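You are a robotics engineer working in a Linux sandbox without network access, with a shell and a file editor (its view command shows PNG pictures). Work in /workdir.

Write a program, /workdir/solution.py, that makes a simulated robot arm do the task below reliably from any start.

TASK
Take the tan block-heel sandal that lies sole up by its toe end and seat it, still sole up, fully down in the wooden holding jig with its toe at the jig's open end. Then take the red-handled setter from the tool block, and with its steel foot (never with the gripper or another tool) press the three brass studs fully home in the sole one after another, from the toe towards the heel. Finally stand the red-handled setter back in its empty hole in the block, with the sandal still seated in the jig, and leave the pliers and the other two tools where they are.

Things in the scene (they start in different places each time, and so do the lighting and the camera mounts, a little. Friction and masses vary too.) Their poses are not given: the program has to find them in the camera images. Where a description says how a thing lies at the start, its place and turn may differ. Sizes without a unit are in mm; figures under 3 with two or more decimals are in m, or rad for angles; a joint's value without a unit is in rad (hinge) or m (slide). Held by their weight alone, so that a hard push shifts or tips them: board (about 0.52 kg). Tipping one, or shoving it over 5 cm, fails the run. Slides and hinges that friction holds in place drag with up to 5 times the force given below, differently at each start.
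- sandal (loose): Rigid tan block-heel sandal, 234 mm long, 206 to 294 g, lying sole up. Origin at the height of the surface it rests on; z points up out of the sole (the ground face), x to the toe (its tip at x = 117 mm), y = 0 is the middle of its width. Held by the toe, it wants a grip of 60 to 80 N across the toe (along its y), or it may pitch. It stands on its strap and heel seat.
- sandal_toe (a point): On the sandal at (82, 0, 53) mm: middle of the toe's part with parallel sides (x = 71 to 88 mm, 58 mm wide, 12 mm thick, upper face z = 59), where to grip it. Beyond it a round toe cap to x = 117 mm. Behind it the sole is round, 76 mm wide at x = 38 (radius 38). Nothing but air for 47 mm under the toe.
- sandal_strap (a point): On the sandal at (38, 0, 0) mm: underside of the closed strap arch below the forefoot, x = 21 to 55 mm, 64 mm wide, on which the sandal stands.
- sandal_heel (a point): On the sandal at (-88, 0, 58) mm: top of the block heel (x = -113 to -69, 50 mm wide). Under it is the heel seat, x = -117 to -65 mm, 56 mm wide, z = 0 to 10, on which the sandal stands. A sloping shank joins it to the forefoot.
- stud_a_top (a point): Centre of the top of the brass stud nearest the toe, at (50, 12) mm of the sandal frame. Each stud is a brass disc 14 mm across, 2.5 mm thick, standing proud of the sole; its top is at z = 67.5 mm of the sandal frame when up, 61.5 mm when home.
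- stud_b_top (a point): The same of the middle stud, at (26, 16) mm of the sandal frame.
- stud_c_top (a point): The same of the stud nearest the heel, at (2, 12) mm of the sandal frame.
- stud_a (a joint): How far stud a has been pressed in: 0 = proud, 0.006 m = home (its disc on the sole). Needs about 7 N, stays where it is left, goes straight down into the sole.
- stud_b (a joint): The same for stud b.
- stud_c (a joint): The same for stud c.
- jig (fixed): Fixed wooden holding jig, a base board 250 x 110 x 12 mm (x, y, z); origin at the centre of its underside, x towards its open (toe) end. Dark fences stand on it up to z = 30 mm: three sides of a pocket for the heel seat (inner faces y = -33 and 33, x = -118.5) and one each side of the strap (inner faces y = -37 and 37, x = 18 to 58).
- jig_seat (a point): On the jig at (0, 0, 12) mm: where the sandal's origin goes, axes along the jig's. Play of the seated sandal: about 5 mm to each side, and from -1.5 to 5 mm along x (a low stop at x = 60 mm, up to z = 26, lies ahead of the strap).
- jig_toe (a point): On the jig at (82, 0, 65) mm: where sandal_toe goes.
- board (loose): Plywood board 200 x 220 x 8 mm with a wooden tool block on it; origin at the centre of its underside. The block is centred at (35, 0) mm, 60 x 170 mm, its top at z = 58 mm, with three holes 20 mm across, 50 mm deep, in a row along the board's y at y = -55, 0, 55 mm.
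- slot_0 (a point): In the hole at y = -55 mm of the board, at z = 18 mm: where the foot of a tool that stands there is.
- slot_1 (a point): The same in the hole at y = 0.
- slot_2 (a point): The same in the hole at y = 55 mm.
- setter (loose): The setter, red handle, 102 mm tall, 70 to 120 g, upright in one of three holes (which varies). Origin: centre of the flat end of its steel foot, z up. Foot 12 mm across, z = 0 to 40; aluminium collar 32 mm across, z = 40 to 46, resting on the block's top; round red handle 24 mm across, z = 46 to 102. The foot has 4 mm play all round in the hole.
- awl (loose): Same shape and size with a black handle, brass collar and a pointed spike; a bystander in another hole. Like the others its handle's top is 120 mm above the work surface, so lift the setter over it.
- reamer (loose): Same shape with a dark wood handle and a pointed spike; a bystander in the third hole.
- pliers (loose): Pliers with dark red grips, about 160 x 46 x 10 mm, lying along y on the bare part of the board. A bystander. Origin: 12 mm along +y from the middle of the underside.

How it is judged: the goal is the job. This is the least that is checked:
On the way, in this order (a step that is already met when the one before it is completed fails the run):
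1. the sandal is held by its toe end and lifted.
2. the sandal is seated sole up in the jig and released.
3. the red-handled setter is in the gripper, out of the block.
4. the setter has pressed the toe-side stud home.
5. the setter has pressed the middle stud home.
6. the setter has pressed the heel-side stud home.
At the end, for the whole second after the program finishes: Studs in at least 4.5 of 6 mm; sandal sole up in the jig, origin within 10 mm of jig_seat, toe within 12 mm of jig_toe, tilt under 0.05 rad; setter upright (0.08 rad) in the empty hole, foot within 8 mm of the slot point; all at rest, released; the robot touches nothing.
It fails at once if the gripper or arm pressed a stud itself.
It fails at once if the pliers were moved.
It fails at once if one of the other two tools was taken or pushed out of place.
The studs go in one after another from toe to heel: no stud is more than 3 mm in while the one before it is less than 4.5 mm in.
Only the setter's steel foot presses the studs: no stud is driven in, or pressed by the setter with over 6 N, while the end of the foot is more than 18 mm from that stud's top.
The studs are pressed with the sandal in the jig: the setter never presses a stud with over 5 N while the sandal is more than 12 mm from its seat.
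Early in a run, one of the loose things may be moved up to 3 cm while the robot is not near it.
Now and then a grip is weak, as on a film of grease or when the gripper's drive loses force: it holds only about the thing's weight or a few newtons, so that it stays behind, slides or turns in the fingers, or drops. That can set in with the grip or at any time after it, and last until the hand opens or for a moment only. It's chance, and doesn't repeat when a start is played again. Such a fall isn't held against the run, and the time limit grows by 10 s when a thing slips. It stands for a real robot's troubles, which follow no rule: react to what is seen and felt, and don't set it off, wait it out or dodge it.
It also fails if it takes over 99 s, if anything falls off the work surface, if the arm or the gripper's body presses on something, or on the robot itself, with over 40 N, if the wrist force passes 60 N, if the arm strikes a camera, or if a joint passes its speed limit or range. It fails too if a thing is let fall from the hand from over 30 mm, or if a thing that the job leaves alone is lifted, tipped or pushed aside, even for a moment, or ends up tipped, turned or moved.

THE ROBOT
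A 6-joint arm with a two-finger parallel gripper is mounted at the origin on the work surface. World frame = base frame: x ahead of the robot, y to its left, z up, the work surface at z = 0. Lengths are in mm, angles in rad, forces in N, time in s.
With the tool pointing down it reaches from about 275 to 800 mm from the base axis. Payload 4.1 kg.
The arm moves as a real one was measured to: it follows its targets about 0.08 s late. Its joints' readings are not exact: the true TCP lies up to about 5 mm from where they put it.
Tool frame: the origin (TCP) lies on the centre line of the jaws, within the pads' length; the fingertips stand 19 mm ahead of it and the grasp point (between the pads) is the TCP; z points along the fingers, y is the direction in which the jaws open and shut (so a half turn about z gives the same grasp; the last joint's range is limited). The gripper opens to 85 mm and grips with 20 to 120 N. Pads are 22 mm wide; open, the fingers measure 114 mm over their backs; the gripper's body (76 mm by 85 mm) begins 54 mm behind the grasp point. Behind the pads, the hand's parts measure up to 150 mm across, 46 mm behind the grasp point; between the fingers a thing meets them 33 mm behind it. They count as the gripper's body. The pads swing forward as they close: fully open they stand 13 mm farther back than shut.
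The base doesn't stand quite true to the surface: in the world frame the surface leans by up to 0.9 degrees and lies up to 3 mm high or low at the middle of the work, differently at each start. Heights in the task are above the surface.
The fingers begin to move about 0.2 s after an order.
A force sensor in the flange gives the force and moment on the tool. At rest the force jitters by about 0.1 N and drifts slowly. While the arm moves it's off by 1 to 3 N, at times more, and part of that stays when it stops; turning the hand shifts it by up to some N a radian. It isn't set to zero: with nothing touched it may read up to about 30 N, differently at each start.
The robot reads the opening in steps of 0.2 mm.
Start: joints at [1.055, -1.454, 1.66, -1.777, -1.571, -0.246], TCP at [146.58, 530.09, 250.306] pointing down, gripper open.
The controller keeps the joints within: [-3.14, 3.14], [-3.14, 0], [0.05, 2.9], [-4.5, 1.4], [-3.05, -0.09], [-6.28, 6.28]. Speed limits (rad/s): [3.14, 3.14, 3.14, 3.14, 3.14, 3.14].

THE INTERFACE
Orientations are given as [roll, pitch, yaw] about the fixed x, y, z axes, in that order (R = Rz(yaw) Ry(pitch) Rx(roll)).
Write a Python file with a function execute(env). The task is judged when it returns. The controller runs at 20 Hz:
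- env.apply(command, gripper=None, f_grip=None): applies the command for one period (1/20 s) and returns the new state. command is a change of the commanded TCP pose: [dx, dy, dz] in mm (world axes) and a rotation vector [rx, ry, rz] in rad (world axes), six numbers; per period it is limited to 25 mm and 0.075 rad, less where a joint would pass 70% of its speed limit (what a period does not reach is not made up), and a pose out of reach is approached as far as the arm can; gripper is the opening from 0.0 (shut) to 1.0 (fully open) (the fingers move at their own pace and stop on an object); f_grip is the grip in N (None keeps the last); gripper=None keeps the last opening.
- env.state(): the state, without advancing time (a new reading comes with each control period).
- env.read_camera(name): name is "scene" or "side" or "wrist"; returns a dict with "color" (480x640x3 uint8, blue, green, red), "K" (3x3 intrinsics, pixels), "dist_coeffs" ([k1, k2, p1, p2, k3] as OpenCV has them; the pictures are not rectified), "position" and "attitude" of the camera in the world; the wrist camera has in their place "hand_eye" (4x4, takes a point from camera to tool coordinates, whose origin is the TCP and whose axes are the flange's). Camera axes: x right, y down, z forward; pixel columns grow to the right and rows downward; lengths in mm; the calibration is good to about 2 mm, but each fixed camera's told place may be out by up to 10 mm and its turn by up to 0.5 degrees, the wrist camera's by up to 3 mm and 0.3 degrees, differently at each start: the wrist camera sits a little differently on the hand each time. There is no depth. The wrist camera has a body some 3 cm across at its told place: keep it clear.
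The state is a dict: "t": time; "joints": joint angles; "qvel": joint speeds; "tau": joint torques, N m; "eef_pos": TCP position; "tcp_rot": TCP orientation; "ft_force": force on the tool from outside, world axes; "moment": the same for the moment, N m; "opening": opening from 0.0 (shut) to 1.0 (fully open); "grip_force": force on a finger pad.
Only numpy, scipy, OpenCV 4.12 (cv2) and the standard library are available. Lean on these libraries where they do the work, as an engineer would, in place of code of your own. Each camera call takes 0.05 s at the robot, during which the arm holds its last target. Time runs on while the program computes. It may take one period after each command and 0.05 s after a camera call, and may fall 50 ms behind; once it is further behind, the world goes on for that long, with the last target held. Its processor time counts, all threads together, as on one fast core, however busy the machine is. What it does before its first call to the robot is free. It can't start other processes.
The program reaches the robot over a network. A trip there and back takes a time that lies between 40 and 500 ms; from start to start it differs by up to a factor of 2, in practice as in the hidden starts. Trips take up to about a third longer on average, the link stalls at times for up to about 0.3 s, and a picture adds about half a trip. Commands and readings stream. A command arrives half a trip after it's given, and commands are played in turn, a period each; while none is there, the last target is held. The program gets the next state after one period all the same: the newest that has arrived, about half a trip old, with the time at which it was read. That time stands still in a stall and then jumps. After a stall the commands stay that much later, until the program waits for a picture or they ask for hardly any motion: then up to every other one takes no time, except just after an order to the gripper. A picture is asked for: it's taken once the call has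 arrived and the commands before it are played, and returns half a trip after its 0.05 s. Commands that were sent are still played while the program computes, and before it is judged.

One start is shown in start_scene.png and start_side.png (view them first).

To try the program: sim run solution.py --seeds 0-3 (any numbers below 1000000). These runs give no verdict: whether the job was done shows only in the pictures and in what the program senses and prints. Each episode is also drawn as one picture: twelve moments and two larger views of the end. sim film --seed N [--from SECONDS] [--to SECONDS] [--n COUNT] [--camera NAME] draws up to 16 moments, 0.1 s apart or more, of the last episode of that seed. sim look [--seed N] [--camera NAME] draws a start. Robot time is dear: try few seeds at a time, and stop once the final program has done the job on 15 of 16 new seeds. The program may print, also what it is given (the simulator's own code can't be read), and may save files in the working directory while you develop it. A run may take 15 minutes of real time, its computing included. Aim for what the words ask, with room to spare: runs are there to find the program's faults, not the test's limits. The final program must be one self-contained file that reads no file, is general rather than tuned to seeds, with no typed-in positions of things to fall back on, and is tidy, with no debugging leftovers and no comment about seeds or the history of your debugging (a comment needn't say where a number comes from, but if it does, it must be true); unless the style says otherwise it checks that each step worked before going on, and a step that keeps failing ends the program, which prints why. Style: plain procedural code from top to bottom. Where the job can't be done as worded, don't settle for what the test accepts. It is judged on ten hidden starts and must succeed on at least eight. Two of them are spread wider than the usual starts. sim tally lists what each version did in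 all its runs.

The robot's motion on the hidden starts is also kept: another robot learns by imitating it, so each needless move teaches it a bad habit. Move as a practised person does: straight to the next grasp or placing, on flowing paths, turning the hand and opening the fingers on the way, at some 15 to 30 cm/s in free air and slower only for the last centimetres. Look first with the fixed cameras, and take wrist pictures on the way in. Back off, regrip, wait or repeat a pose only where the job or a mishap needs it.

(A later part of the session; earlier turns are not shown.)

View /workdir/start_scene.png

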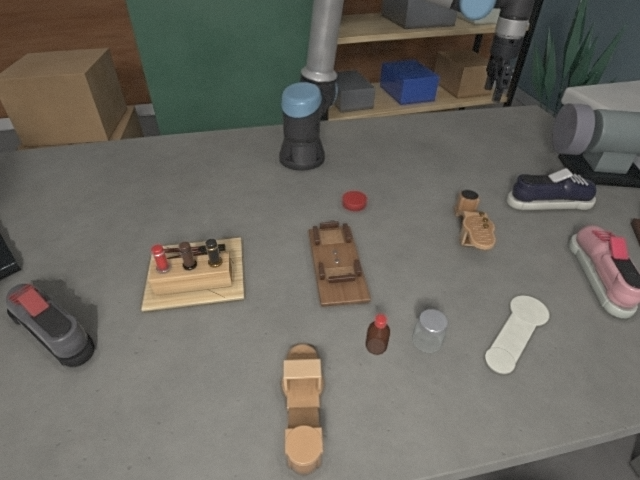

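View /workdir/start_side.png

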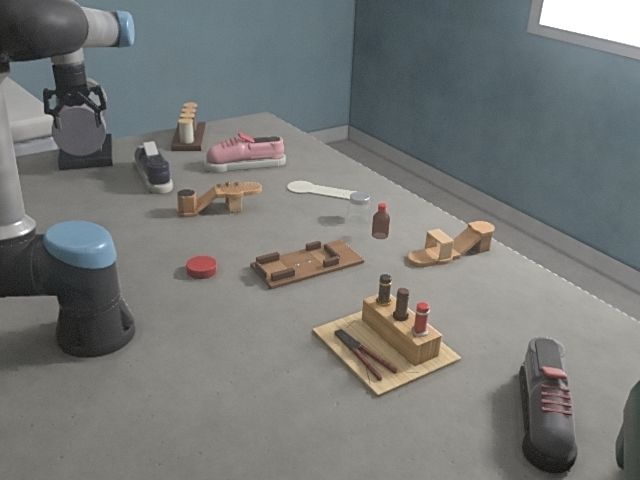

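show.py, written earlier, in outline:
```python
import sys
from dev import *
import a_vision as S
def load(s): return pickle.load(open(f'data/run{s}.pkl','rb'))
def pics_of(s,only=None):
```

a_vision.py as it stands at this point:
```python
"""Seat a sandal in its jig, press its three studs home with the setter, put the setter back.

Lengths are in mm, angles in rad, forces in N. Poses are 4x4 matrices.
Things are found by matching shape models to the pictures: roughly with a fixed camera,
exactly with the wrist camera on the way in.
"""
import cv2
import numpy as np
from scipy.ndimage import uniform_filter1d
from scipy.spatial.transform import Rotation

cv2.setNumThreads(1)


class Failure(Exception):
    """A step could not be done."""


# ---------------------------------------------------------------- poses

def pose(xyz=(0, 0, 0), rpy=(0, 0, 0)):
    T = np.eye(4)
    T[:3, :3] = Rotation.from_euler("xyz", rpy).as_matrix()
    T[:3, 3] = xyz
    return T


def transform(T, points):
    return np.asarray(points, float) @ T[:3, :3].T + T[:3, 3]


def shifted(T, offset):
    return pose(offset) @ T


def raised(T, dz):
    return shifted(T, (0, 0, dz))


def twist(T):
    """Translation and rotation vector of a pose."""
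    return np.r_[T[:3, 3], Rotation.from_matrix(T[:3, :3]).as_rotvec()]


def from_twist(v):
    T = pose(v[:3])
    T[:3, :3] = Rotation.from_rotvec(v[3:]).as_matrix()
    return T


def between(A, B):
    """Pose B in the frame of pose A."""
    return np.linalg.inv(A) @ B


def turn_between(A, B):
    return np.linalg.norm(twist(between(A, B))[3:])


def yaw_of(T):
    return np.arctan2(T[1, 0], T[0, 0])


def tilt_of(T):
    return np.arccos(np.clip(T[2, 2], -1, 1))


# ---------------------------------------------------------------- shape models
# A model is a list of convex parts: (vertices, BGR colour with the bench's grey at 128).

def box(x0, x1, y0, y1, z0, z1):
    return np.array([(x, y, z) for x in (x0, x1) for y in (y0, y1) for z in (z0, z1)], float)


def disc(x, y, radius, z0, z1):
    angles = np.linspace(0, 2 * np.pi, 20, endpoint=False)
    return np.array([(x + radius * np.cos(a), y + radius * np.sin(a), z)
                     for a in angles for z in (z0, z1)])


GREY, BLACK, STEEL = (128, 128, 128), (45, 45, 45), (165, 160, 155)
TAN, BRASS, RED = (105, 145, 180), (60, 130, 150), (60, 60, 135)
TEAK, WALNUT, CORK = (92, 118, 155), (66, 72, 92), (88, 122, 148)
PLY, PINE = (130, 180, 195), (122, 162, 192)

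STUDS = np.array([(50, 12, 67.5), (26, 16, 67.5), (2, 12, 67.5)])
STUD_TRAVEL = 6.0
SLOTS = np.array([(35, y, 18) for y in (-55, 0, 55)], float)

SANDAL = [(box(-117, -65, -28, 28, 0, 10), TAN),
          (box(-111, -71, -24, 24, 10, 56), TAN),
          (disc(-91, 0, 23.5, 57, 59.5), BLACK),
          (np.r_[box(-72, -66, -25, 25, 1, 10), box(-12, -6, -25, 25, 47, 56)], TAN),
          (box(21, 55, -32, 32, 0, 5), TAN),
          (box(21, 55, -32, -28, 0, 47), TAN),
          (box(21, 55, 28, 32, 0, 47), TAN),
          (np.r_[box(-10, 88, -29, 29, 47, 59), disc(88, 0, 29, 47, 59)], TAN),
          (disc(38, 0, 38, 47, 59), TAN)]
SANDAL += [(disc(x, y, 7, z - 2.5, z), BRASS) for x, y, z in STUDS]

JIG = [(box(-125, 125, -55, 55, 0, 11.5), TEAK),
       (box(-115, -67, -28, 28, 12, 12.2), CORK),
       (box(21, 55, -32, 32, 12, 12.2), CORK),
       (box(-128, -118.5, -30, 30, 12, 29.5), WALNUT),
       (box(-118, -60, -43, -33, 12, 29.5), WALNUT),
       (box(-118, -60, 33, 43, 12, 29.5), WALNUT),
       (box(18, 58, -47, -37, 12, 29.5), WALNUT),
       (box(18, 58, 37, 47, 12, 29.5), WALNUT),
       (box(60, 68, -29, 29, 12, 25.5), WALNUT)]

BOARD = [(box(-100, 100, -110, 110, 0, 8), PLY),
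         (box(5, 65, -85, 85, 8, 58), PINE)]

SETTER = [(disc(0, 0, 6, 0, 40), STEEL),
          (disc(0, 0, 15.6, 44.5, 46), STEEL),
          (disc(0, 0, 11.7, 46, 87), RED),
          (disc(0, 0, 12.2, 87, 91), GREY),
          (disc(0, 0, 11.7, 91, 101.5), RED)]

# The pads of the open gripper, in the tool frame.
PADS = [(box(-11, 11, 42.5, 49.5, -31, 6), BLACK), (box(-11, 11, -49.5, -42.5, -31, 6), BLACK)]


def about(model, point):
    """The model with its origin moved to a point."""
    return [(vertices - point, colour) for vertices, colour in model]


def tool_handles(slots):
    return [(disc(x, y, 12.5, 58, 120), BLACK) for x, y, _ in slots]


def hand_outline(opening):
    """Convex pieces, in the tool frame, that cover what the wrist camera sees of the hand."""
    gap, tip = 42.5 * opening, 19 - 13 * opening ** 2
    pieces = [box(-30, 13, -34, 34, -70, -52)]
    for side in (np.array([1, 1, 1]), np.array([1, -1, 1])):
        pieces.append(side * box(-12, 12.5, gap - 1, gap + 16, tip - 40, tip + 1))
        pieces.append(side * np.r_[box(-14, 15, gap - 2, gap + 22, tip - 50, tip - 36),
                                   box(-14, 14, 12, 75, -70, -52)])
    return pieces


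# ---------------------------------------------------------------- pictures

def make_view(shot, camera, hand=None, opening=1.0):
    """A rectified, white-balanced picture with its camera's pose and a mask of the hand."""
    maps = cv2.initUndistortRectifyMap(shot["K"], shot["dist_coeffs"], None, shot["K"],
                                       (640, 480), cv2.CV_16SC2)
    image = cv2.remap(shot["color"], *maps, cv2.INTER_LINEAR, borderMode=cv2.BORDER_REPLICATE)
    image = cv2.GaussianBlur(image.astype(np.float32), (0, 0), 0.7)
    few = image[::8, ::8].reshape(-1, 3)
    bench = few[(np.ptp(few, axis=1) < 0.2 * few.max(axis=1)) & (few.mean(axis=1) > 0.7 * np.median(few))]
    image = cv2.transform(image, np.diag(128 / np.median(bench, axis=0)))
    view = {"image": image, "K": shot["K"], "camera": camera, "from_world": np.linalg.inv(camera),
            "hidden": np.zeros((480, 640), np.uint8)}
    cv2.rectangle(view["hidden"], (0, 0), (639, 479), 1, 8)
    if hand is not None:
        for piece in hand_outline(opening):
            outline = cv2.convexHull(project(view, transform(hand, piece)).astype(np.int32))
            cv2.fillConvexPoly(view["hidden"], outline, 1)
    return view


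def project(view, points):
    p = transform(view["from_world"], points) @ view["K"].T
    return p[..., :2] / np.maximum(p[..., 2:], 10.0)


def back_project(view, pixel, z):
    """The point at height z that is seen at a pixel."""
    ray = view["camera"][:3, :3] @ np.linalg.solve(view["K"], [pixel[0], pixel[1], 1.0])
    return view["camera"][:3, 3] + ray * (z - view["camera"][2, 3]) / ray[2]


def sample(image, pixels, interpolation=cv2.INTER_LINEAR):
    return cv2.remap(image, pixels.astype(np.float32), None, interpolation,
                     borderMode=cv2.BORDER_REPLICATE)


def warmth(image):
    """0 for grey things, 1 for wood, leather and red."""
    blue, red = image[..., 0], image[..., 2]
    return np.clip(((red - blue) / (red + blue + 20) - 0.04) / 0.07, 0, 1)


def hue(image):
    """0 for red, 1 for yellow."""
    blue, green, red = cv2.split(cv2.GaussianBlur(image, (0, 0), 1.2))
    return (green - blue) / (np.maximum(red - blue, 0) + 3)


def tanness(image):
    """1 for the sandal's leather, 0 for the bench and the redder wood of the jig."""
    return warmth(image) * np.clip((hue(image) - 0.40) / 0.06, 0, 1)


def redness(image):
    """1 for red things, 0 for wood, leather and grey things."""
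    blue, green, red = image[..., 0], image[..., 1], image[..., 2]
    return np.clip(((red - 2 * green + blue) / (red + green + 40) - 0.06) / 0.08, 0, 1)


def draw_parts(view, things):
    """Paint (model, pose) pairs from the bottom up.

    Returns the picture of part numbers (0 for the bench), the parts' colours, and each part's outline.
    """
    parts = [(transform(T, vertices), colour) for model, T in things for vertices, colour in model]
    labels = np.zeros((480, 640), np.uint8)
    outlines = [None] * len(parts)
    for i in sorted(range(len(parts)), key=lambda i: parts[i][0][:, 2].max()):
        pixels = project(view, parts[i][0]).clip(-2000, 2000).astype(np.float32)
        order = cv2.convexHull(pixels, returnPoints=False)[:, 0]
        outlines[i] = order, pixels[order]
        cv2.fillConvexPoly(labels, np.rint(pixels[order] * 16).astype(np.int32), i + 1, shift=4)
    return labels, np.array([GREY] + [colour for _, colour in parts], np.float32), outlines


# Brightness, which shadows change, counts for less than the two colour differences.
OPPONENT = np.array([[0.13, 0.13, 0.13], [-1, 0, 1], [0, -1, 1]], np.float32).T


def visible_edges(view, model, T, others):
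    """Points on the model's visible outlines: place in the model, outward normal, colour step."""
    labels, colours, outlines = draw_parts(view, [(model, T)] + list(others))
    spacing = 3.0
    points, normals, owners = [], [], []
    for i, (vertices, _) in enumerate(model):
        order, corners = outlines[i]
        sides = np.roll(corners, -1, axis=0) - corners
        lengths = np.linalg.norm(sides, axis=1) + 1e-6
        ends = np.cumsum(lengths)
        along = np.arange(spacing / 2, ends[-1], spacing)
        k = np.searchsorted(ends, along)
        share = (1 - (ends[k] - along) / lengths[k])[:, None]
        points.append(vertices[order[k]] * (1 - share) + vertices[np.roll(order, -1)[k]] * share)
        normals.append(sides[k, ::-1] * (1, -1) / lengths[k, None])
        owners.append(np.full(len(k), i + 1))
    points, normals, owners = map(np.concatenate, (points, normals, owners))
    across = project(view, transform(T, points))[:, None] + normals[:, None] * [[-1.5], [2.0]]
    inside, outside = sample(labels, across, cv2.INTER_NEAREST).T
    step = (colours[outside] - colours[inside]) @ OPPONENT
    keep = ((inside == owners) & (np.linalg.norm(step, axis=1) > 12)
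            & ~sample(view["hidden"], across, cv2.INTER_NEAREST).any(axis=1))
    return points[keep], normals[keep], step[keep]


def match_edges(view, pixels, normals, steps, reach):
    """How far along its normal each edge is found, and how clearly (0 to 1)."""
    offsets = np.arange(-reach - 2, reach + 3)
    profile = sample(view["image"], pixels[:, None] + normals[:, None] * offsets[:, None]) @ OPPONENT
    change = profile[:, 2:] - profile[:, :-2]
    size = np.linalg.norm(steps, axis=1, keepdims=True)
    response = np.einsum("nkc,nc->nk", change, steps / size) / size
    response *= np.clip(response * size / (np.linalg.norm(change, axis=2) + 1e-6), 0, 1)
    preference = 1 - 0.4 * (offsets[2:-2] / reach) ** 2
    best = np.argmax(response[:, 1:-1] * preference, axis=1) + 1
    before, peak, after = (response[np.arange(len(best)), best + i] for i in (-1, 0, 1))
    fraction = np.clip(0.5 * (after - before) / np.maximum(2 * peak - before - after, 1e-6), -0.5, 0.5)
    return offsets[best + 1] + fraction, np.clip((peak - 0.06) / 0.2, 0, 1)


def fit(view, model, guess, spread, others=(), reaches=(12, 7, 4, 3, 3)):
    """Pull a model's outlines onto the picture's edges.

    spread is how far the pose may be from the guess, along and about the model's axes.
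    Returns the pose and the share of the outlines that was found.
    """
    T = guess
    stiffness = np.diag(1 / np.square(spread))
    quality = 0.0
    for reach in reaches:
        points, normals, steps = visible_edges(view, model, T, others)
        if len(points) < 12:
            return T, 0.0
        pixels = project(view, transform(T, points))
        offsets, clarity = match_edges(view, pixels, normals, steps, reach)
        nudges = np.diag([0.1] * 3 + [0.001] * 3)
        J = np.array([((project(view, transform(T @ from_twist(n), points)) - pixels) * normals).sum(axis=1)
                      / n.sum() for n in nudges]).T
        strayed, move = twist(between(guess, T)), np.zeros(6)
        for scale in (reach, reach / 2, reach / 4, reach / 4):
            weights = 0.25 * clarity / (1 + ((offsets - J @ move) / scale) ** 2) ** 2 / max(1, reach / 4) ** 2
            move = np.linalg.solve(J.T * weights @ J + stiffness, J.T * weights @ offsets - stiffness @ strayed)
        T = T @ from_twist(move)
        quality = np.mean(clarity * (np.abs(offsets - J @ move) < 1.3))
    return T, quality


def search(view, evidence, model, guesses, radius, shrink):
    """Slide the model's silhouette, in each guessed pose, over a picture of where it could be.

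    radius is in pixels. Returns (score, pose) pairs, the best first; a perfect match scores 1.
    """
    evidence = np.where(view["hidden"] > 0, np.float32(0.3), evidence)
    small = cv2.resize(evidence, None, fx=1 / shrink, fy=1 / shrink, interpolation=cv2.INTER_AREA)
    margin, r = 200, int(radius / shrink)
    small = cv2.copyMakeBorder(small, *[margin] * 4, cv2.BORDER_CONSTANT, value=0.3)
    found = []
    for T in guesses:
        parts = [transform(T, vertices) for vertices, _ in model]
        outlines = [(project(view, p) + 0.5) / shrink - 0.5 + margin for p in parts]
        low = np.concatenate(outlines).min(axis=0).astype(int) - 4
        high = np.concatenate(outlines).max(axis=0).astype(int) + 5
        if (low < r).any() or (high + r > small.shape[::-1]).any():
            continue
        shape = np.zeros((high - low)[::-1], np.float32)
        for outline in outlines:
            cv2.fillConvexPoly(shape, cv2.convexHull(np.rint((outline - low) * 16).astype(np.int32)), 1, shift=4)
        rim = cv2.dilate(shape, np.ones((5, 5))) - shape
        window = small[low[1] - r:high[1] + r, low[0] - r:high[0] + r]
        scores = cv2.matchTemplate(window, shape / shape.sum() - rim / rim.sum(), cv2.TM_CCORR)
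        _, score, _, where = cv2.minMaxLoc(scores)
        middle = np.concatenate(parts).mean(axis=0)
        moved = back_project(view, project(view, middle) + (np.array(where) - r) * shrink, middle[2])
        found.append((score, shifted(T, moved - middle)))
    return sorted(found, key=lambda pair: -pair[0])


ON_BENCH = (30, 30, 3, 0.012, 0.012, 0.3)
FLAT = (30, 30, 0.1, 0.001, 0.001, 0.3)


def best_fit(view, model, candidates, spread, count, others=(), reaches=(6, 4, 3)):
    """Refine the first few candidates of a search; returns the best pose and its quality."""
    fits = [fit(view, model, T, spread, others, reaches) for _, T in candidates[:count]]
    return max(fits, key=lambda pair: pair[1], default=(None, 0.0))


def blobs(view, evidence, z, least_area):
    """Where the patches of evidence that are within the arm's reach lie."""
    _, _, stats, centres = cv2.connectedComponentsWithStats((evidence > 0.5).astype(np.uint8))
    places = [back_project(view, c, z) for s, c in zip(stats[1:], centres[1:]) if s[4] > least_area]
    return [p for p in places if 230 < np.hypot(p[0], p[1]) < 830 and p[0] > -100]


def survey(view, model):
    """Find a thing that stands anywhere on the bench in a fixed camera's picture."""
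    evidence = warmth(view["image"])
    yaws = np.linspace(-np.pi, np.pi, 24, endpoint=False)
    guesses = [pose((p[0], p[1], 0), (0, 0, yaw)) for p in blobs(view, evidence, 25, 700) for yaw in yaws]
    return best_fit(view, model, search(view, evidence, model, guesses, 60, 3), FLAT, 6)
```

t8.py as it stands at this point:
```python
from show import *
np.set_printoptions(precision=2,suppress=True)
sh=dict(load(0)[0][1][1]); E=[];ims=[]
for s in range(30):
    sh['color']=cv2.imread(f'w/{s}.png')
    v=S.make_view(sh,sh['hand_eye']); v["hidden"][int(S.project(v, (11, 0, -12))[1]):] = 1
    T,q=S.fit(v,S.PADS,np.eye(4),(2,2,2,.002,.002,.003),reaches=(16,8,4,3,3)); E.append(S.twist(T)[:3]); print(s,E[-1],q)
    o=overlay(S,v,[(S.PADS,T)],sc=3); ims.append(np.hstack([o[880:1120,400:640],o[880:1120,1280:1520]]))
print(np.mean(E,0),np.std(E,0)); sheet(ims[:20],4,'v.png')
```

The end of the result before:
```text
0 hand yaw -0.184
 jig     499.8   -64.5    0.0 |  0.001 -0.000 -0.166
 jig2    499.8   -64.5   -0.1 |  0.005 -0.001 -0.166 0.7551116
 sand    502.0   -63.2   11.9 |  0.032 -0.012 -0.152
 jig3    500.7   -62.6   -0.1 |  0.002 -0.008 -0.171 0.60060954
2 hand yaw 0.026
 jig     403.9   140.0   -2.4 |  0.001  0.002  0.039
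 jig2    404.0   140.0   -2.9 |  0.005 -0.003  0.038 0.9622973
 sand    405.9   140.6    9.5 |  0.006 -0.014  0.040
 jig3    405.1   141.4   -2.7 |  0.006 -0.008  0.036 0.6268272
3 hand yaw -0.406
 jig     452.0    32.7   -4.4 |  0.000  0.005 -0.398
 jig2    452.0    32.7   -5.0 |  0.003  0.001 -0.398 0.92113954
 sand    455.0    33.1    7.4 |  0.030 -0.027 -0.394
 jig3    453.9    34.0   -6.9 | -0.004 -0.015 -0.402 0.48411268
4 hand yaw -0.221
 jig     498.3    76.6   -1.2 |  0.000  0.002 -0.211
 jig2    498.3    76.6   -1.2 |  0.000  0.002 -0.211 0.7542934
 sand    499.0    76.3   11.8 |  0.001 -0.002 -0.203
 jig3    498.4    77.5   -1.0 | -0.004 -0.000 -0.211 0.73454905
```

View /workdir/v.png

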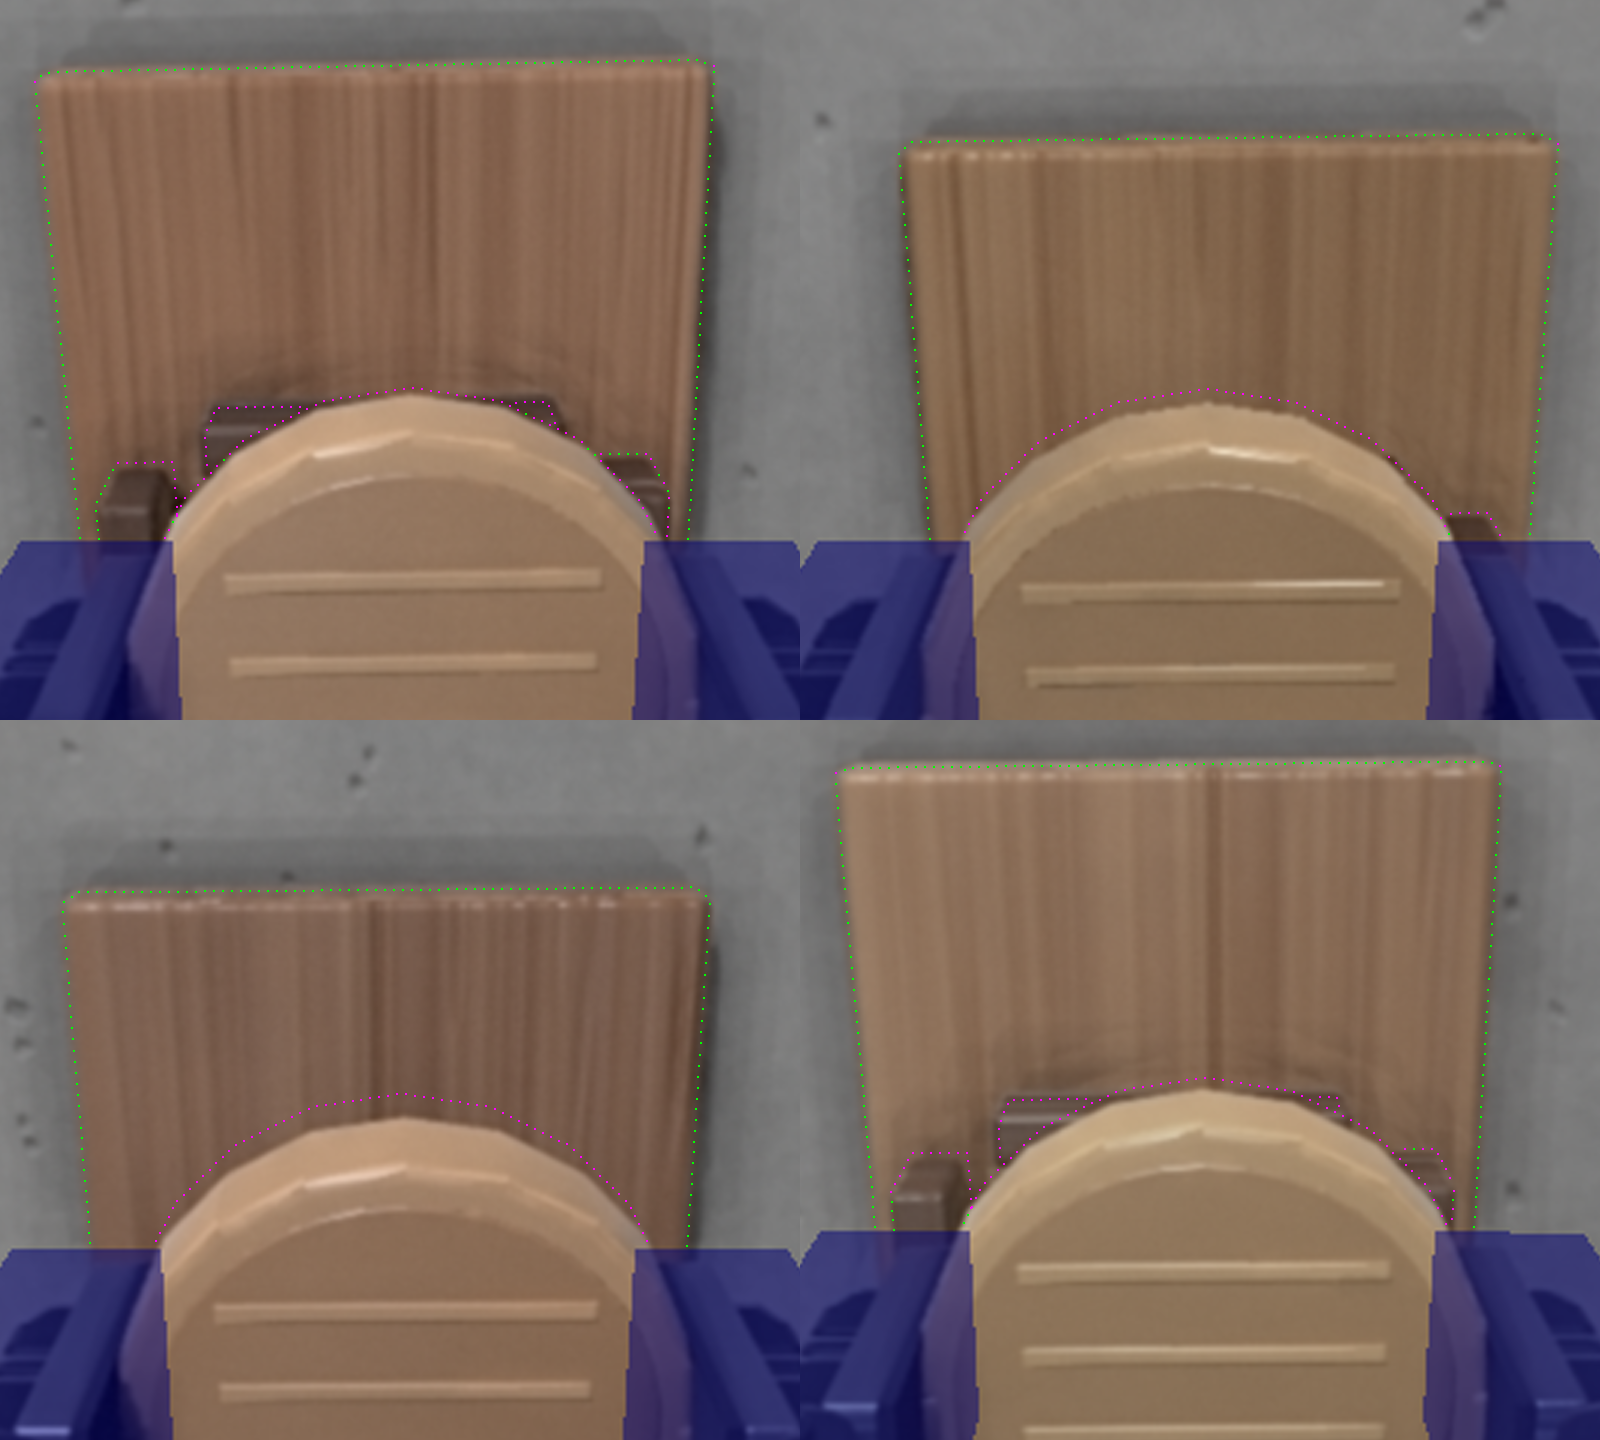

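```bash
cd /workdir; cat > t12.py <<'E'
from show import *
from scipy.signal import find_peaks
np.set_printoptions(precision=2,suppress=True,linewidth=200)
def vw(s,i):
    pics,log,fits=load(s); fs=[f for f in fits if f[0]==i]
    v=S.make_view(pics[i][1],fs[0][1]); v['hidden']=np.unpackbits(fs[0][2]).reshape(480,640); return v,fs,pics[i][2]
ims=[]
for s in (0,2,3,4):
    v,fs,st=vw(s,2); T=max(fs,key=lambda f:f[7])[6]
    X,Y=np.meshgrid(np.arange(0,122,.1),np.arange(-35,35,.1))
    im=S.sample(v['image'],S.project(v,S.transform(T,np.stack([X,Y,X*0+60],-1)))); g=im.mean(2)
    p=g[220:330].mean(0); pk=find_peaks(p,prominence=3)[0]; print(s,pk/10)
    k=pk[np.argmin(abs(pk-945))]; q=g[:,k-3:k+4].mean(1)-g[:,k-30:k-20].mean(1); d=np.gradient(q); print('  ends',np.argmax(d[130:220])/10+13-35,np.argmin(d[480:570])/10+48-35, im[250:330,k].mean(0),im[250:330,k-40].mean(0))
    ims.append(np.clip(im*1.3,0,255).astype(np.uint8)[::-1])
sheet(ims[:2],1,'v.png')
E
python3 t12.py
```

View /workdir/v.png

```text
0 [ 12.3  21.5  30.6  39.4  48.5  57.5  66.6  75.6  84.5  93.8 102.6 113.4]
  ends -17.5 18.299999999999997 [121.   148.91 181.6 ] [ 97.53 123.11 155.05]
2 [ 12.   21.2  30.2  39.1  42.3  48.5  57.4  66.5  75.5  84.6  93.5 102.7 115.5]
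  ends -18.3 17.299999999999997 [112.88 142.36 168.94] [ 92.93 120.4  147.9 ]
3 [ 12.   20.9  30.   39.   48.2  57.2  66.1  71.1  75.2  84.4  93.5 102.4 115.4]
  ends -17.9 18.1 [132.55 153.37 182.82] [ 96.7  117.77 148.09]
4 [ 12.5  21.4  30.7  39.7  49.   58.1  67.   71.8  76.1  85.   94.1 103.  113.7]
  ends -17.7 18.200000000000003 [129.65 158.41 182.79] [101.98 128.43 153.68]
```

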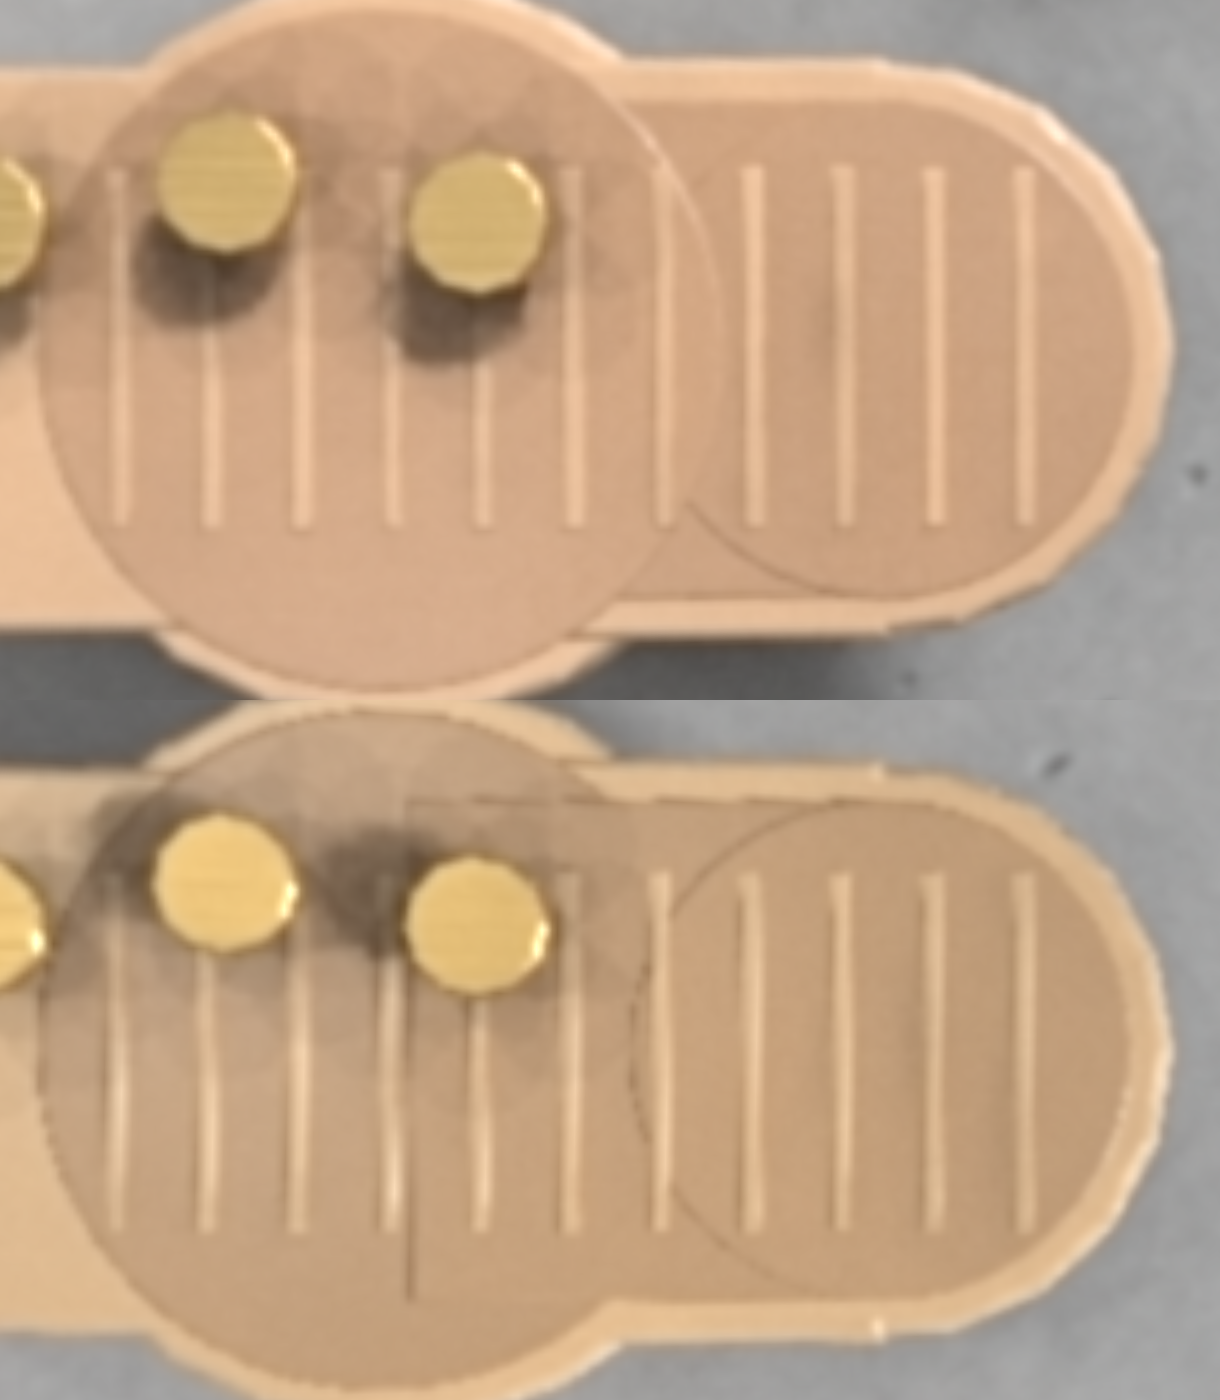

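```bash
cd /workdir; python3 - <<'E'
s=open('a_vision.py').read()
s=s.replace("TAN, BRASS, RED = (105, 145, 180), (60, 130, 150), (60, 60, 135)","TAN, TREAD, BRASS, RED = (112, 148, 182), (96, 122, 150), (70, 135, 160), (60, 60, 135)")
s=s.replace("box(-10, 88, -29, 29, 47, 59), disc(88, 0, 29, 47, 59)","box(-10, 88, -28.6, 28.6, 47, 59), disc(88, 0, 28.8, 47, 59)").replace("disc(38, 0, 38, 47, 59)","disc(38, 0, 37.7, 47, 59)")
s=s.replace("""for x, y, z in STUDS]
""","""for x, y, z in STUDS]

# From close by, the darker tread and its ridges show as well.
SANDAL_CLOSE = SANDAL + [(np.r_[disc(38, 0, 25, 59.2, 59.4), disc(88, 0, 25.1, 59.2, 59.4)], TREAD),
                         (disc(38, 0, 34.2, 59.2, 59.4), TREAD)]
SANDAL_CLOSE += [(box(x - 0.8, x + 0.8, -18, 18, 59.5, 60), TAN) for x in range(12, 103, 9)]
""")
s=s.replace("box(-11, 11, 42.5, 49.5, -31, 6), BLACK), (box(-11, 11, -49.5, -42.5, -31, 6)","box(-11, 11, 42.5, 50, -31, 6), BLACK), (box(-11, 11, -50, -42.5, -31, 6)")
s=s.replace("JIG = [(box(-125, 125, -55, 55, 0, 11.5), TEAK)","JIG = [(box(-124.7, 124.7, -54.7, 54.7, 0.5, 11.5), TEAK)")
open('a_vision.py','w').write(s)
E
cat > t13.py <<'E'
from show import *
np.set_printoptions(precision=3,suppress=True,linewidth=200)
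def vw(s,i):
    pics,log,fits=load(s); st=pics[i][2]; H=S.pose(st['eef_pos'],st['tcp_rot'])
    sh=pics[1][1]; c=sh['hand_eye'][:3,3]
    v=S.make_view(sh,sh['hand_eye']); v["hidden"][int(S.project(v, (11, 0, -9))[1]):] = 1
    T,q=S.fit(v,S.about(S.PADS,c),S.pose(c),(1.2,1.2,1.2,ROT,ROT,.003),reaches=(16,8,4,3,3))
    M=np.linalg.inv(T@S.pose(-c))@sh['hand_eye']
    return S.make_view(pics[i][1],H@M,H,st['opening']),[f for f in fits if f[0]==i],H
TOE=np.array([82,0,51.]);ims=[]
for ROT in (.001,.008):
  print(ROT)
  for s,i in ((0,3),(2,3),(3,3),(3,4),(4,3),(4,4),(4,5)):
    v,fs,H=vw(s,i); N=H@S.pose(rpy=(np.pi,0,0)); oth=[(S.JIG,f[6]) for f in fs if len(f[3])==9][:1]
    m=S.about(S.SANDAL_CLOSE,TOE)
    T,q=S.fit(v,m,N,(4,2,4,.02,.1,.03),oth,(12,7,4,3,3)); print(s,i,S.twist(S.between(N,T)),q)
    if ROT>.005: ims.append(overlay(S,v,[(m,T)]+oth,sc=3)[700:1400,620:1280])
  for s,idx in ((4,(2,6,9)),(0,(2,4,6)),(2,(2,4,6)),(3,(2,5,7))):
    for i in idx:
        v,fs,H=vw(s,i); fs=[f for f in fs if len(f[3])==12]
        if fs: g=max(fs,key=lambda f:f[7])[6]; oth=fs[0][5]
        T,q=S.fit(v,S.SANDAL_CLOSE,g,(30,30,5,.03,.03,.1),oth,(7,4,3,3)); print('  ',s,i,fmt(S,T),q)
sheet(ims,4,'v.png')
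E
python3 t13.py
```

View /workdir/v.png

```text
0.001
0 3 [-3.553 -2.308  1.958  0.002 -0.038  0.005] 0.44395375
2 3 [-1.397 -0.289 -0.494  0.004  0.003  0.007] 0.46026695
3 3 [-1.037 -0.226  2.026 -0.    -0.072  0.004] 0.60482144
3 4 [-2.435 -0.281 -2.129  0.003 -0.06   0.005] 0.56049067
4 3 [-0.836 -0.067  0.426 -0.001  0.02  -0.002] 0.56273526
4 4 [-0.908  0.034 -0.915  0.005 -0.028  0.011] 0.52517813
4 5 [-1.416 -0.272  2.035 -0.001  0.004 -0.001] 0.05109019
   4 2   563.3   195.4    0.7 |  0.008 -0.007 -0.302 0.3858819
   4 6   499.9    76.9   14.0 |  0.014  0.004 -0.205 0.4033772
   4 9   500.3    78.0   10.5 |  0.004 -0.014 -0.208 0.29523787
   0 2   546.5   184.4    7.0 |  0.024  0.004 -0.849 0.36337534
   0 4   499.1   -65.3   15.7 |  0.025 -0.015 -0.154 0.41690612
   0 6   502.5   -68.1   13.8 |  0.011 -0.009 -0.149 0.36304826
   2 2   429.5   398.1    3.4 |  0.013 -0.021  0.006 0.5225328
   2 4   407.1   140.7   11.6 |  0.009 -0.024  0.040 0.48659986
   2 6   406.1   142.2    9.6 |  0.015 -0.023  0.034 0.43619904
   3 2   520.6   224.8   -0.6 |  0.015 -0.027 -0.094 0.50338316
   3 5   456.0    33.0    9.1 |  0.030 -0.035 -0.395 0.52233106
   3 7   455.6    32.6    7.1 |  0.023 -0.045 -0.406 0.42415938
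0.008
0 3 [-1.058 -0.124 -1.903  0.011 -0.     0.018] 0.44956946
2 3 [-1.422 -0.254 -0.895  0.006 -0.001  0.008] 0.40777752
3 3 [-1.021 -0.277  2.06   0.001 -0.079  0.005] 0.59968024
3 4 [-0.835 -0.224  2.127  0.001 -0.088  0.002] 0.62167615
4 3 [-1.122 -0.141 -0.898  0.003  0.007  0.009] 0.3824449
4 4 [-1.12   0.044 -1.032  0.005  0.003  0.008] 0.40261406
4 5 [-0.732 -0.312  1.445  0.007  0.022  0.015] 0.22295736
   4 2   563.8   195.7    0.6 |  0.010 -0.010 -0.303 0.42376676
   4 6   500.1    77.1   13.9 |  0.014  0.003 -0.204 0.40283147
   4 9   500.8    77.6   10.3 |  0.002 -0.017 -0.208 0.30210674
   0 2   552.6   182.2    4.4 |  0.025 -0.018 -0.853 0.44121897
   0 4   505.6   -62.9   13.6 |  0.031 -0.033 -0.155 0.47499552
   0 6   502.0   -62.1   11.9 |  0.013 -0.004 -0.150 0.33537638
   2 2   431.4   399.0    2.7 |  0.018 -0.034  0.006 0.5505506
   2 4   409.6   141.9   10.9 |  0.013 -0.036  0.040 0.5059739
   2 6   407.7   140.1    9.2 |  0.007 -0.032  0.034 0.47013694
   3 2   521.8   225.1   -0.9 |  0.018 -0.036 -0.095 0.5258817
   3 5   457.6    33.0    8.9 |  0.033 -0.043 -0.395 0.519179
   3 7   455.9    31.1    6.8 |  0.017 -0.049 -0.405 0.45137775
```

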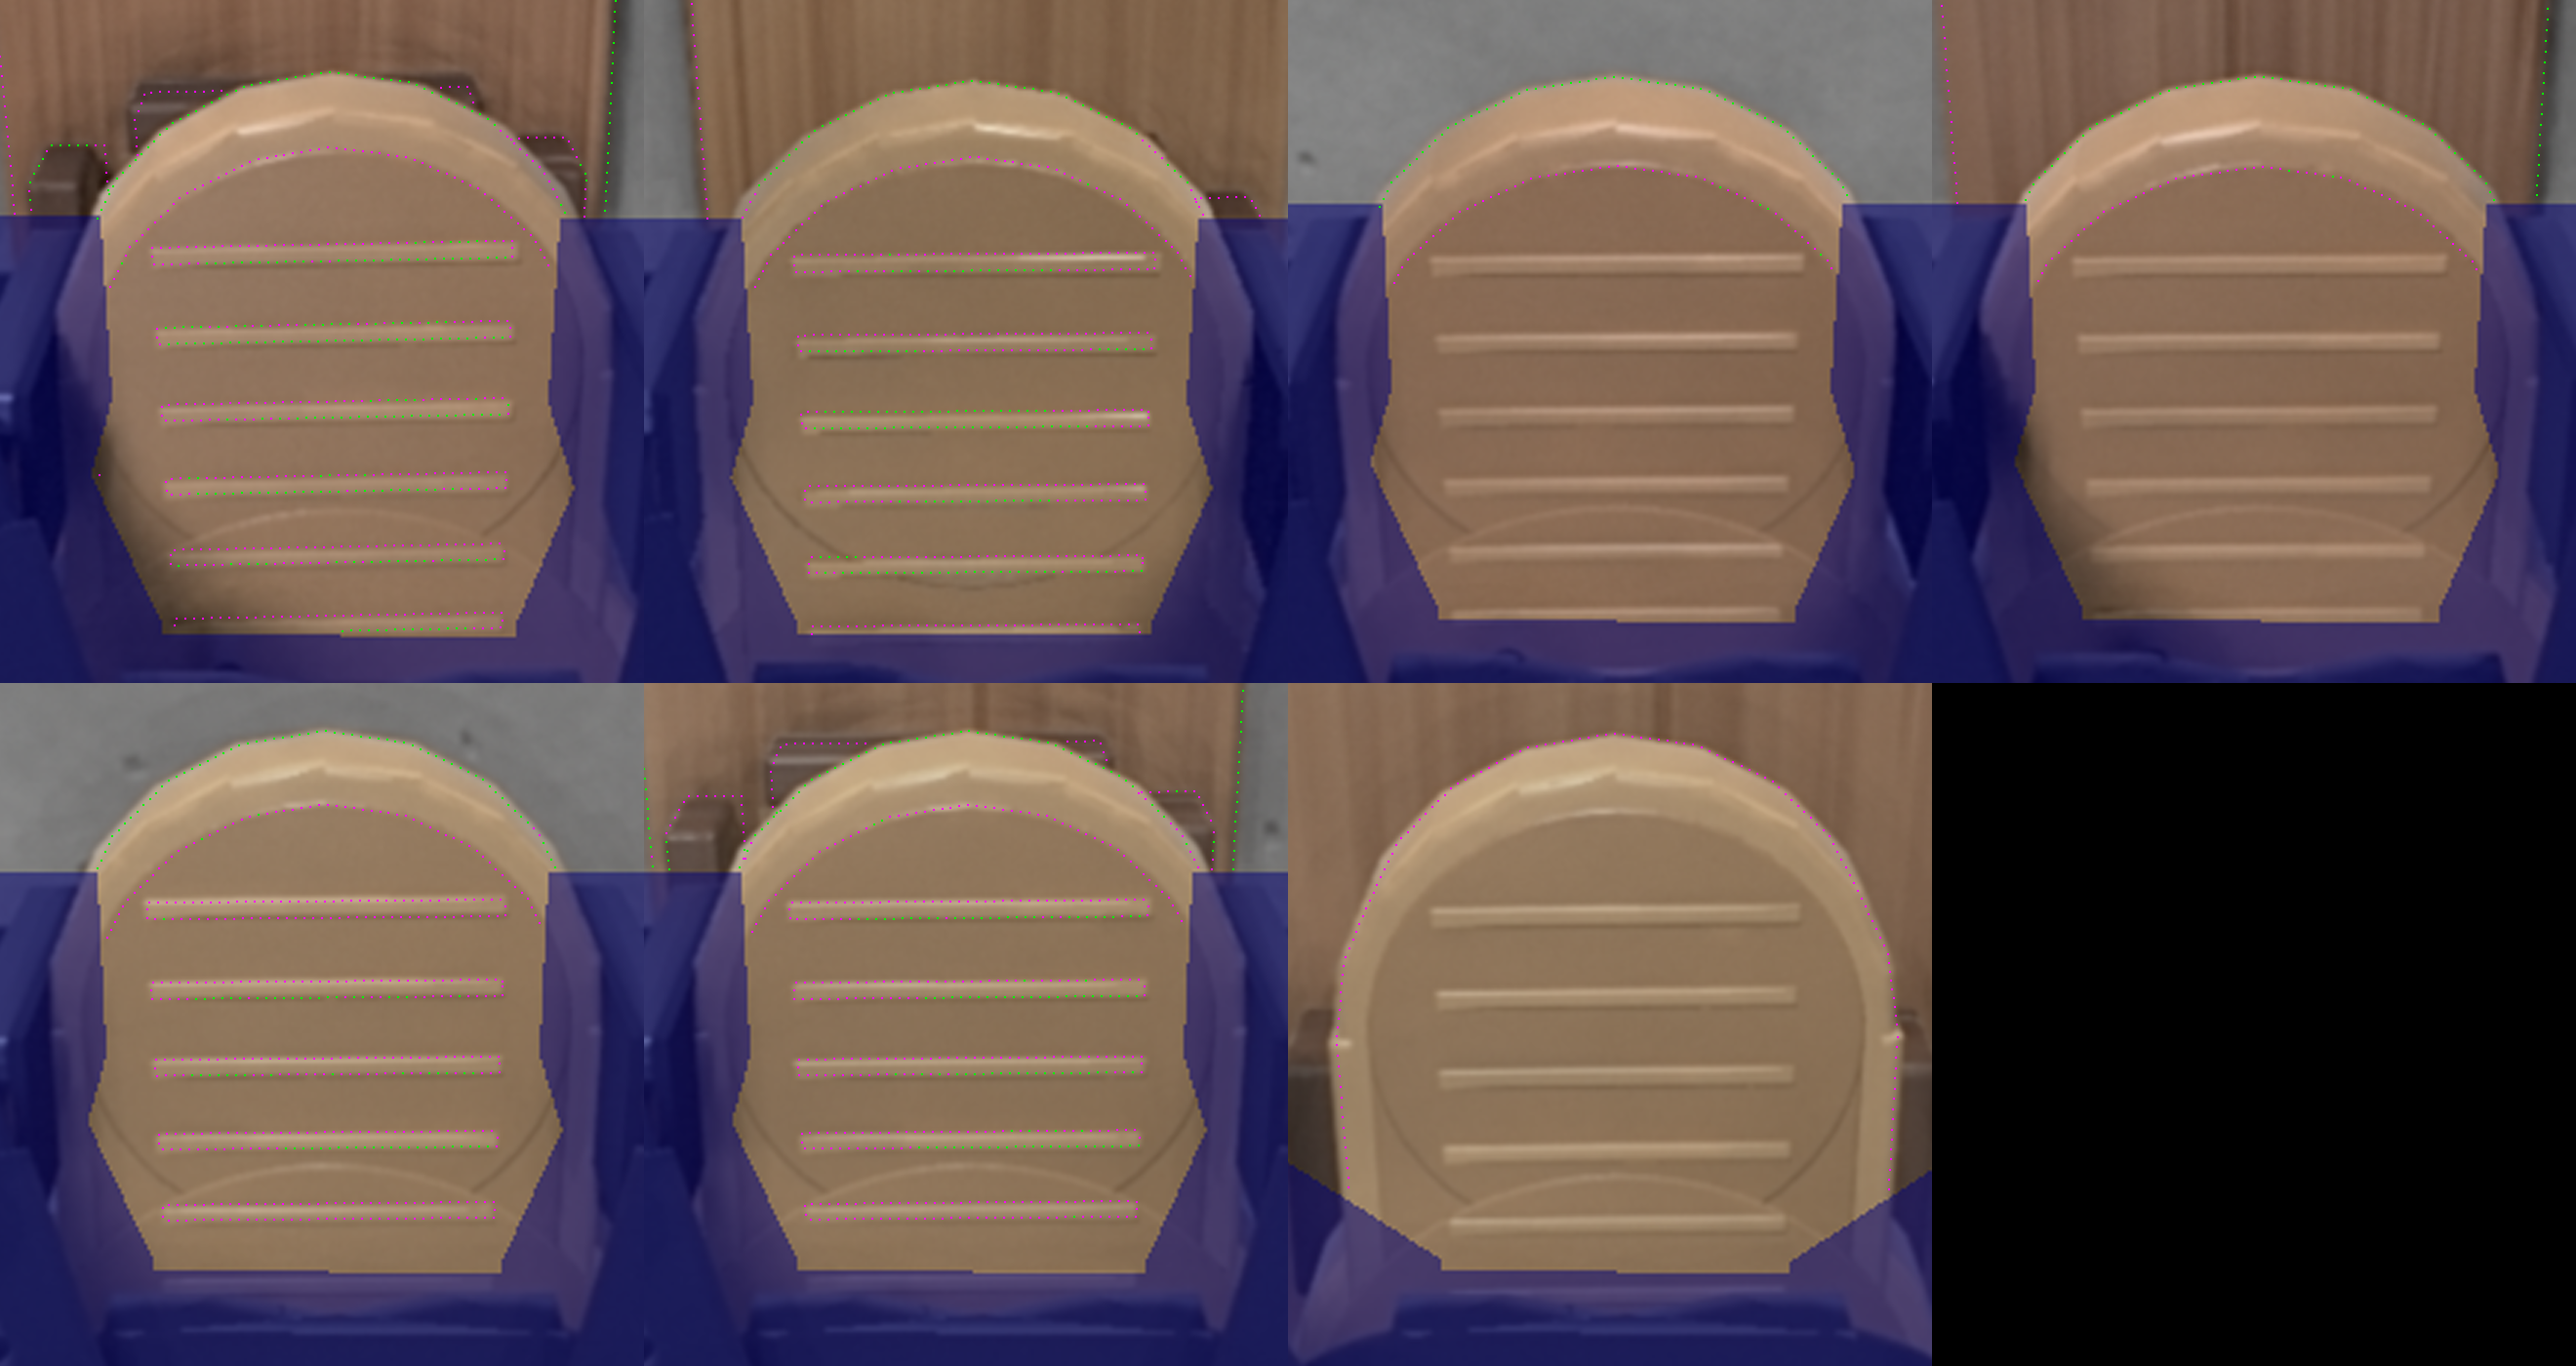

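```bash
cd /workdir; python3 - <<'E'
s=open('a_vision.py').read()
s=s.replace("""    labels = np.zeros((480, 640), np.uint8)
    outlines = [None] * len(parts)
    for i in sorted(range(len(parts)), key=lambda i: parts[i][0][:, 2].max()):""","""    heights = [T[2, 3] + T[2, 2] * vertices[:, 2].max() for model, T in things for vertices, _ in model]
    labels = np.zeros((480, 640), np.uint8)
    outlines = [None] * len(parts)
    for i in np.argsort(heights, kind="stable"):""")
s=s.replace("disc(-91, 0, 23.5, 57, 59.5)","disc(-91, 0, 23.5, 57, 58.5)")
s=s.replace("(box(-111, -71, -24, 24, 10, 56), TAN)","(disc(-91, 0, 24.5, 10, 56), TAN)")
s=s.replace("(box(-117, -65, -28, 28, 0, 10), TAN)","(np.r_[box(-100, -65, -28, 28, 0, 10), disc(-90, 0, 27, 0, 10)], TAN)")
open('a_vision.py','w').write(s)
s=open('t13.py').read()
s=s.replace("(1.2,1.2,1.2,ROT,ROT,.003),reaches=(16,8,4,3,3)","(3,3,3,ROT,ROT,.003),reaches=(20,12,8,4,3,3)").replace("(.001,.008)","(.001,)").replace("ROT>.005","True")
open('t13.py','w').write(s)
s=open('t8.py').read()
s=s.replace("(2,2,2,.002,.002,.003),reaches=(16,8,4,3,3)","(3,3,3,.001,.001,.003),reaches=(20,12,8,4,3,3)").replace("print(s,E[-1],q)","print('%.2f'%q,end=' ')").replace("-12","-9")
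open('t8.py','w').write(s)
E
python3 t8.py; python3 t13.py
```

```text
0.001
Traceback (most recent call last):
  File "/workdir/t8.py", line 7, in <module>
    T,q=S.fit(v,S.PADS,np.eye(4),(3,3,3,.001,.001,.003),reaches=(20,12,8,4,3,3)); E.append(S.twist(T)[:3]); print('%.2f'%q,end=' ')
        ~~~~~^^^^^^^^^^^^^^^^^^^^^^^^^^^^^^^^^^^^^^^^^^^^^^^^^^^^^^^^^^^^^^^^^^^
  File "/workdir/a_vision.py", line 280, in fit
    points, normals, steps = visible_edges(view, model, T, others)
                             ~~~~~~~~~~~~~^^^^^^^^^^^^^^^^^^^^^^^^
  File "/workdir/a_vision.py", line 232, in visible_edges
    labels, colours, outlines = draw_parts(view, [(model, T)] + list(others))
                                ~~~~~~~~~~^^^^^^^^^^^^^^^^^^^^^^^^^^^^^^^^^^^
  File "/workdir/a_vision.py", line 222, in draw_parts
    cv2.fillConvexPoly(labels, np.rint(pixels[order] * 16).astype(np.int32), i + 1, shift=4)
    ~~~~~~~~~~~~~~~~~~^^^^^^^^^^^^^^^^^^^^^^^^^^^^^^^^^^^^^^^^^^^^^^^^^^^^^^^^^^^^^^^^^^^^^^
cv2.error: OpenCV(4.12.0) :-1: error: (-5:Bad argument) in function 'fillConvexPoly'
> Overload resolution failed:
>  - Scalar value for argument 'color' is not numeric
>  - Scalar value for argument 'color' is not numeric

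Traceback (most recent call last):
  File "/workdir/t13.py", line 14, in <module>
    v,fs,H=vw(s,i); N=H@S.pose(rpy=(np.pi,0,0)); oth=[(S.JIG,f[6]) for f in fs if len(f[3])==9][:1]
           ~~^^^^^
  File "/workdir/t13.py", line 7, in vw
    T,q=S.fit(v,S.about(S.PADS,c),S.pose(c),(3,3,3,ROT,ROT,.003),reaches=(20,12,8,4,3,3))
        ~~~~~^^^^^^^^^^^^^^^^^^^^^^^^^^^^^^^^^^^^^^^^^^^^^^^^^^^^^^^^^^^^^^^^^^^^^^^^^^^^
  File "/workdir/a_vision.py", line 280, in fit
    points, normals, steps = visible_edges(view, model, T, others)
                             ~~~~~~~~~~~~~^^^^^^^^^^^^^^^^^^^^^^^^
  File "/workdir/a_vision.py", line 232, in visible_edges
    labels, colours, outlines = draw_parts(view, [(model, T)] + list(others))
                                ~~~~~~~~~~^^^^^^^^^^^^^^^^^^^^^^^^^^^^^^^^^^^
  File "/workdir/a_vision.py", line 222, in draw_parts
    cv2.fillConvexPoly(labels, np.rint(pixels[order] * 16).astype(np.int32), i + 1, shift=4)
    ~~~~~~~~~~~~~~~~~~^^^^^^^^^^^^^^^^^^^^^^^^^^^^^^^^^^^^^^^^^^^^^^^^^^^^^^^^^^^^^^^^^^^^^^
cv2.error: OpenCV(4.12.0) :-1: error: (-5:Bad argument) in function 'fillConvexPoly'
> Overload resolution failed:
>  - Scalar value for argument 'color' is not numeric
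>  - Scalar value for argument 'color' is not numeric
```

```bash
cd /workdir; sed -i 's/np.argsort(heights, kind="stable"):/sorted(range(len(parts)), key=heights.__getitem__):/' a_vision.py; python3 t8.py; python3 t13.py
```

```text
1.00 1.00 1.00 1.00 0.91 0.85 1.00 1.00 0.96 0.80 1.00 1.00 1.00 1.00 0.99 1.00 1.00 0.96 0.92 1.00 0.74 1.00 1.00 0.97 0.89 1.00 1.00 0.98 0.92 1.00 [-2.31  1.19 -1.37] [1.27 1.15 1.21]
0.001
0 3 [-1.024  0.006 -2.095  0.009  0.012  0.015] 0.4551141
2 3 [-1.227 -0.151 -0.417  0.005  0.013  0.006] 0.410027
3 3 [-2.608 -0.148 -2.504  0.003 -0.057  0.006] 0.43779263
3 4 [-2.439 -0.231 -2.357  0.006 -0.061  0.006] 0.5483129
4 3 [-1.158 -0.125 -0.494  0.003  0.043  0.017] 0.40489948
4 4 [-1.031  0.068 -0.548  0.005  0.019  0.015] 0.39547336
4 5 [-0.58  -0.279  1.97   0.006  0.027  0.015] 0.21320017
   4 2   563.5   195.4    1.2 |  0.008 -0.008 -0.302 0.3786882
   4 6   499.6    76.9   14.8 |  0.013  0.011 -0.203 0.32509342
   4 9   500.1    78.0   11.4 |  0.008 -0.006 -0.206 0.2527891
   0 2   550.9   183.1    4.6 |  0.022 -0.004 -0.852 0.3679637
   0 4   502.9   -63.4   13.9 |  0.025 -0.015 -0.155 0.39318407
   0 6   501.8   -63.5   12.0 |  0.016 -0.003 -0.152 0.3581452
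   2 2   429.7   398.4    3.5 |  0.015 -0.020  0.007 0.4644019
   2 4   407.1   140.8   12.0 |  0.009 -0.020  0.042 0.41971692
   2 6   406.1   141.9   10.2 |  0.017 -0.019  0.036 0.40148088
   3 2   520.4   224.9   -1.1 |  0.017 -0.026 -0.093 0.410156
   3 5   455.6    33.1    8.7 |  0.028 -0.029 -0.395 0.44292316
   3 7   455.4    33.1    6.8 |  0.028 -0.033 -0.403 0.3552139
```

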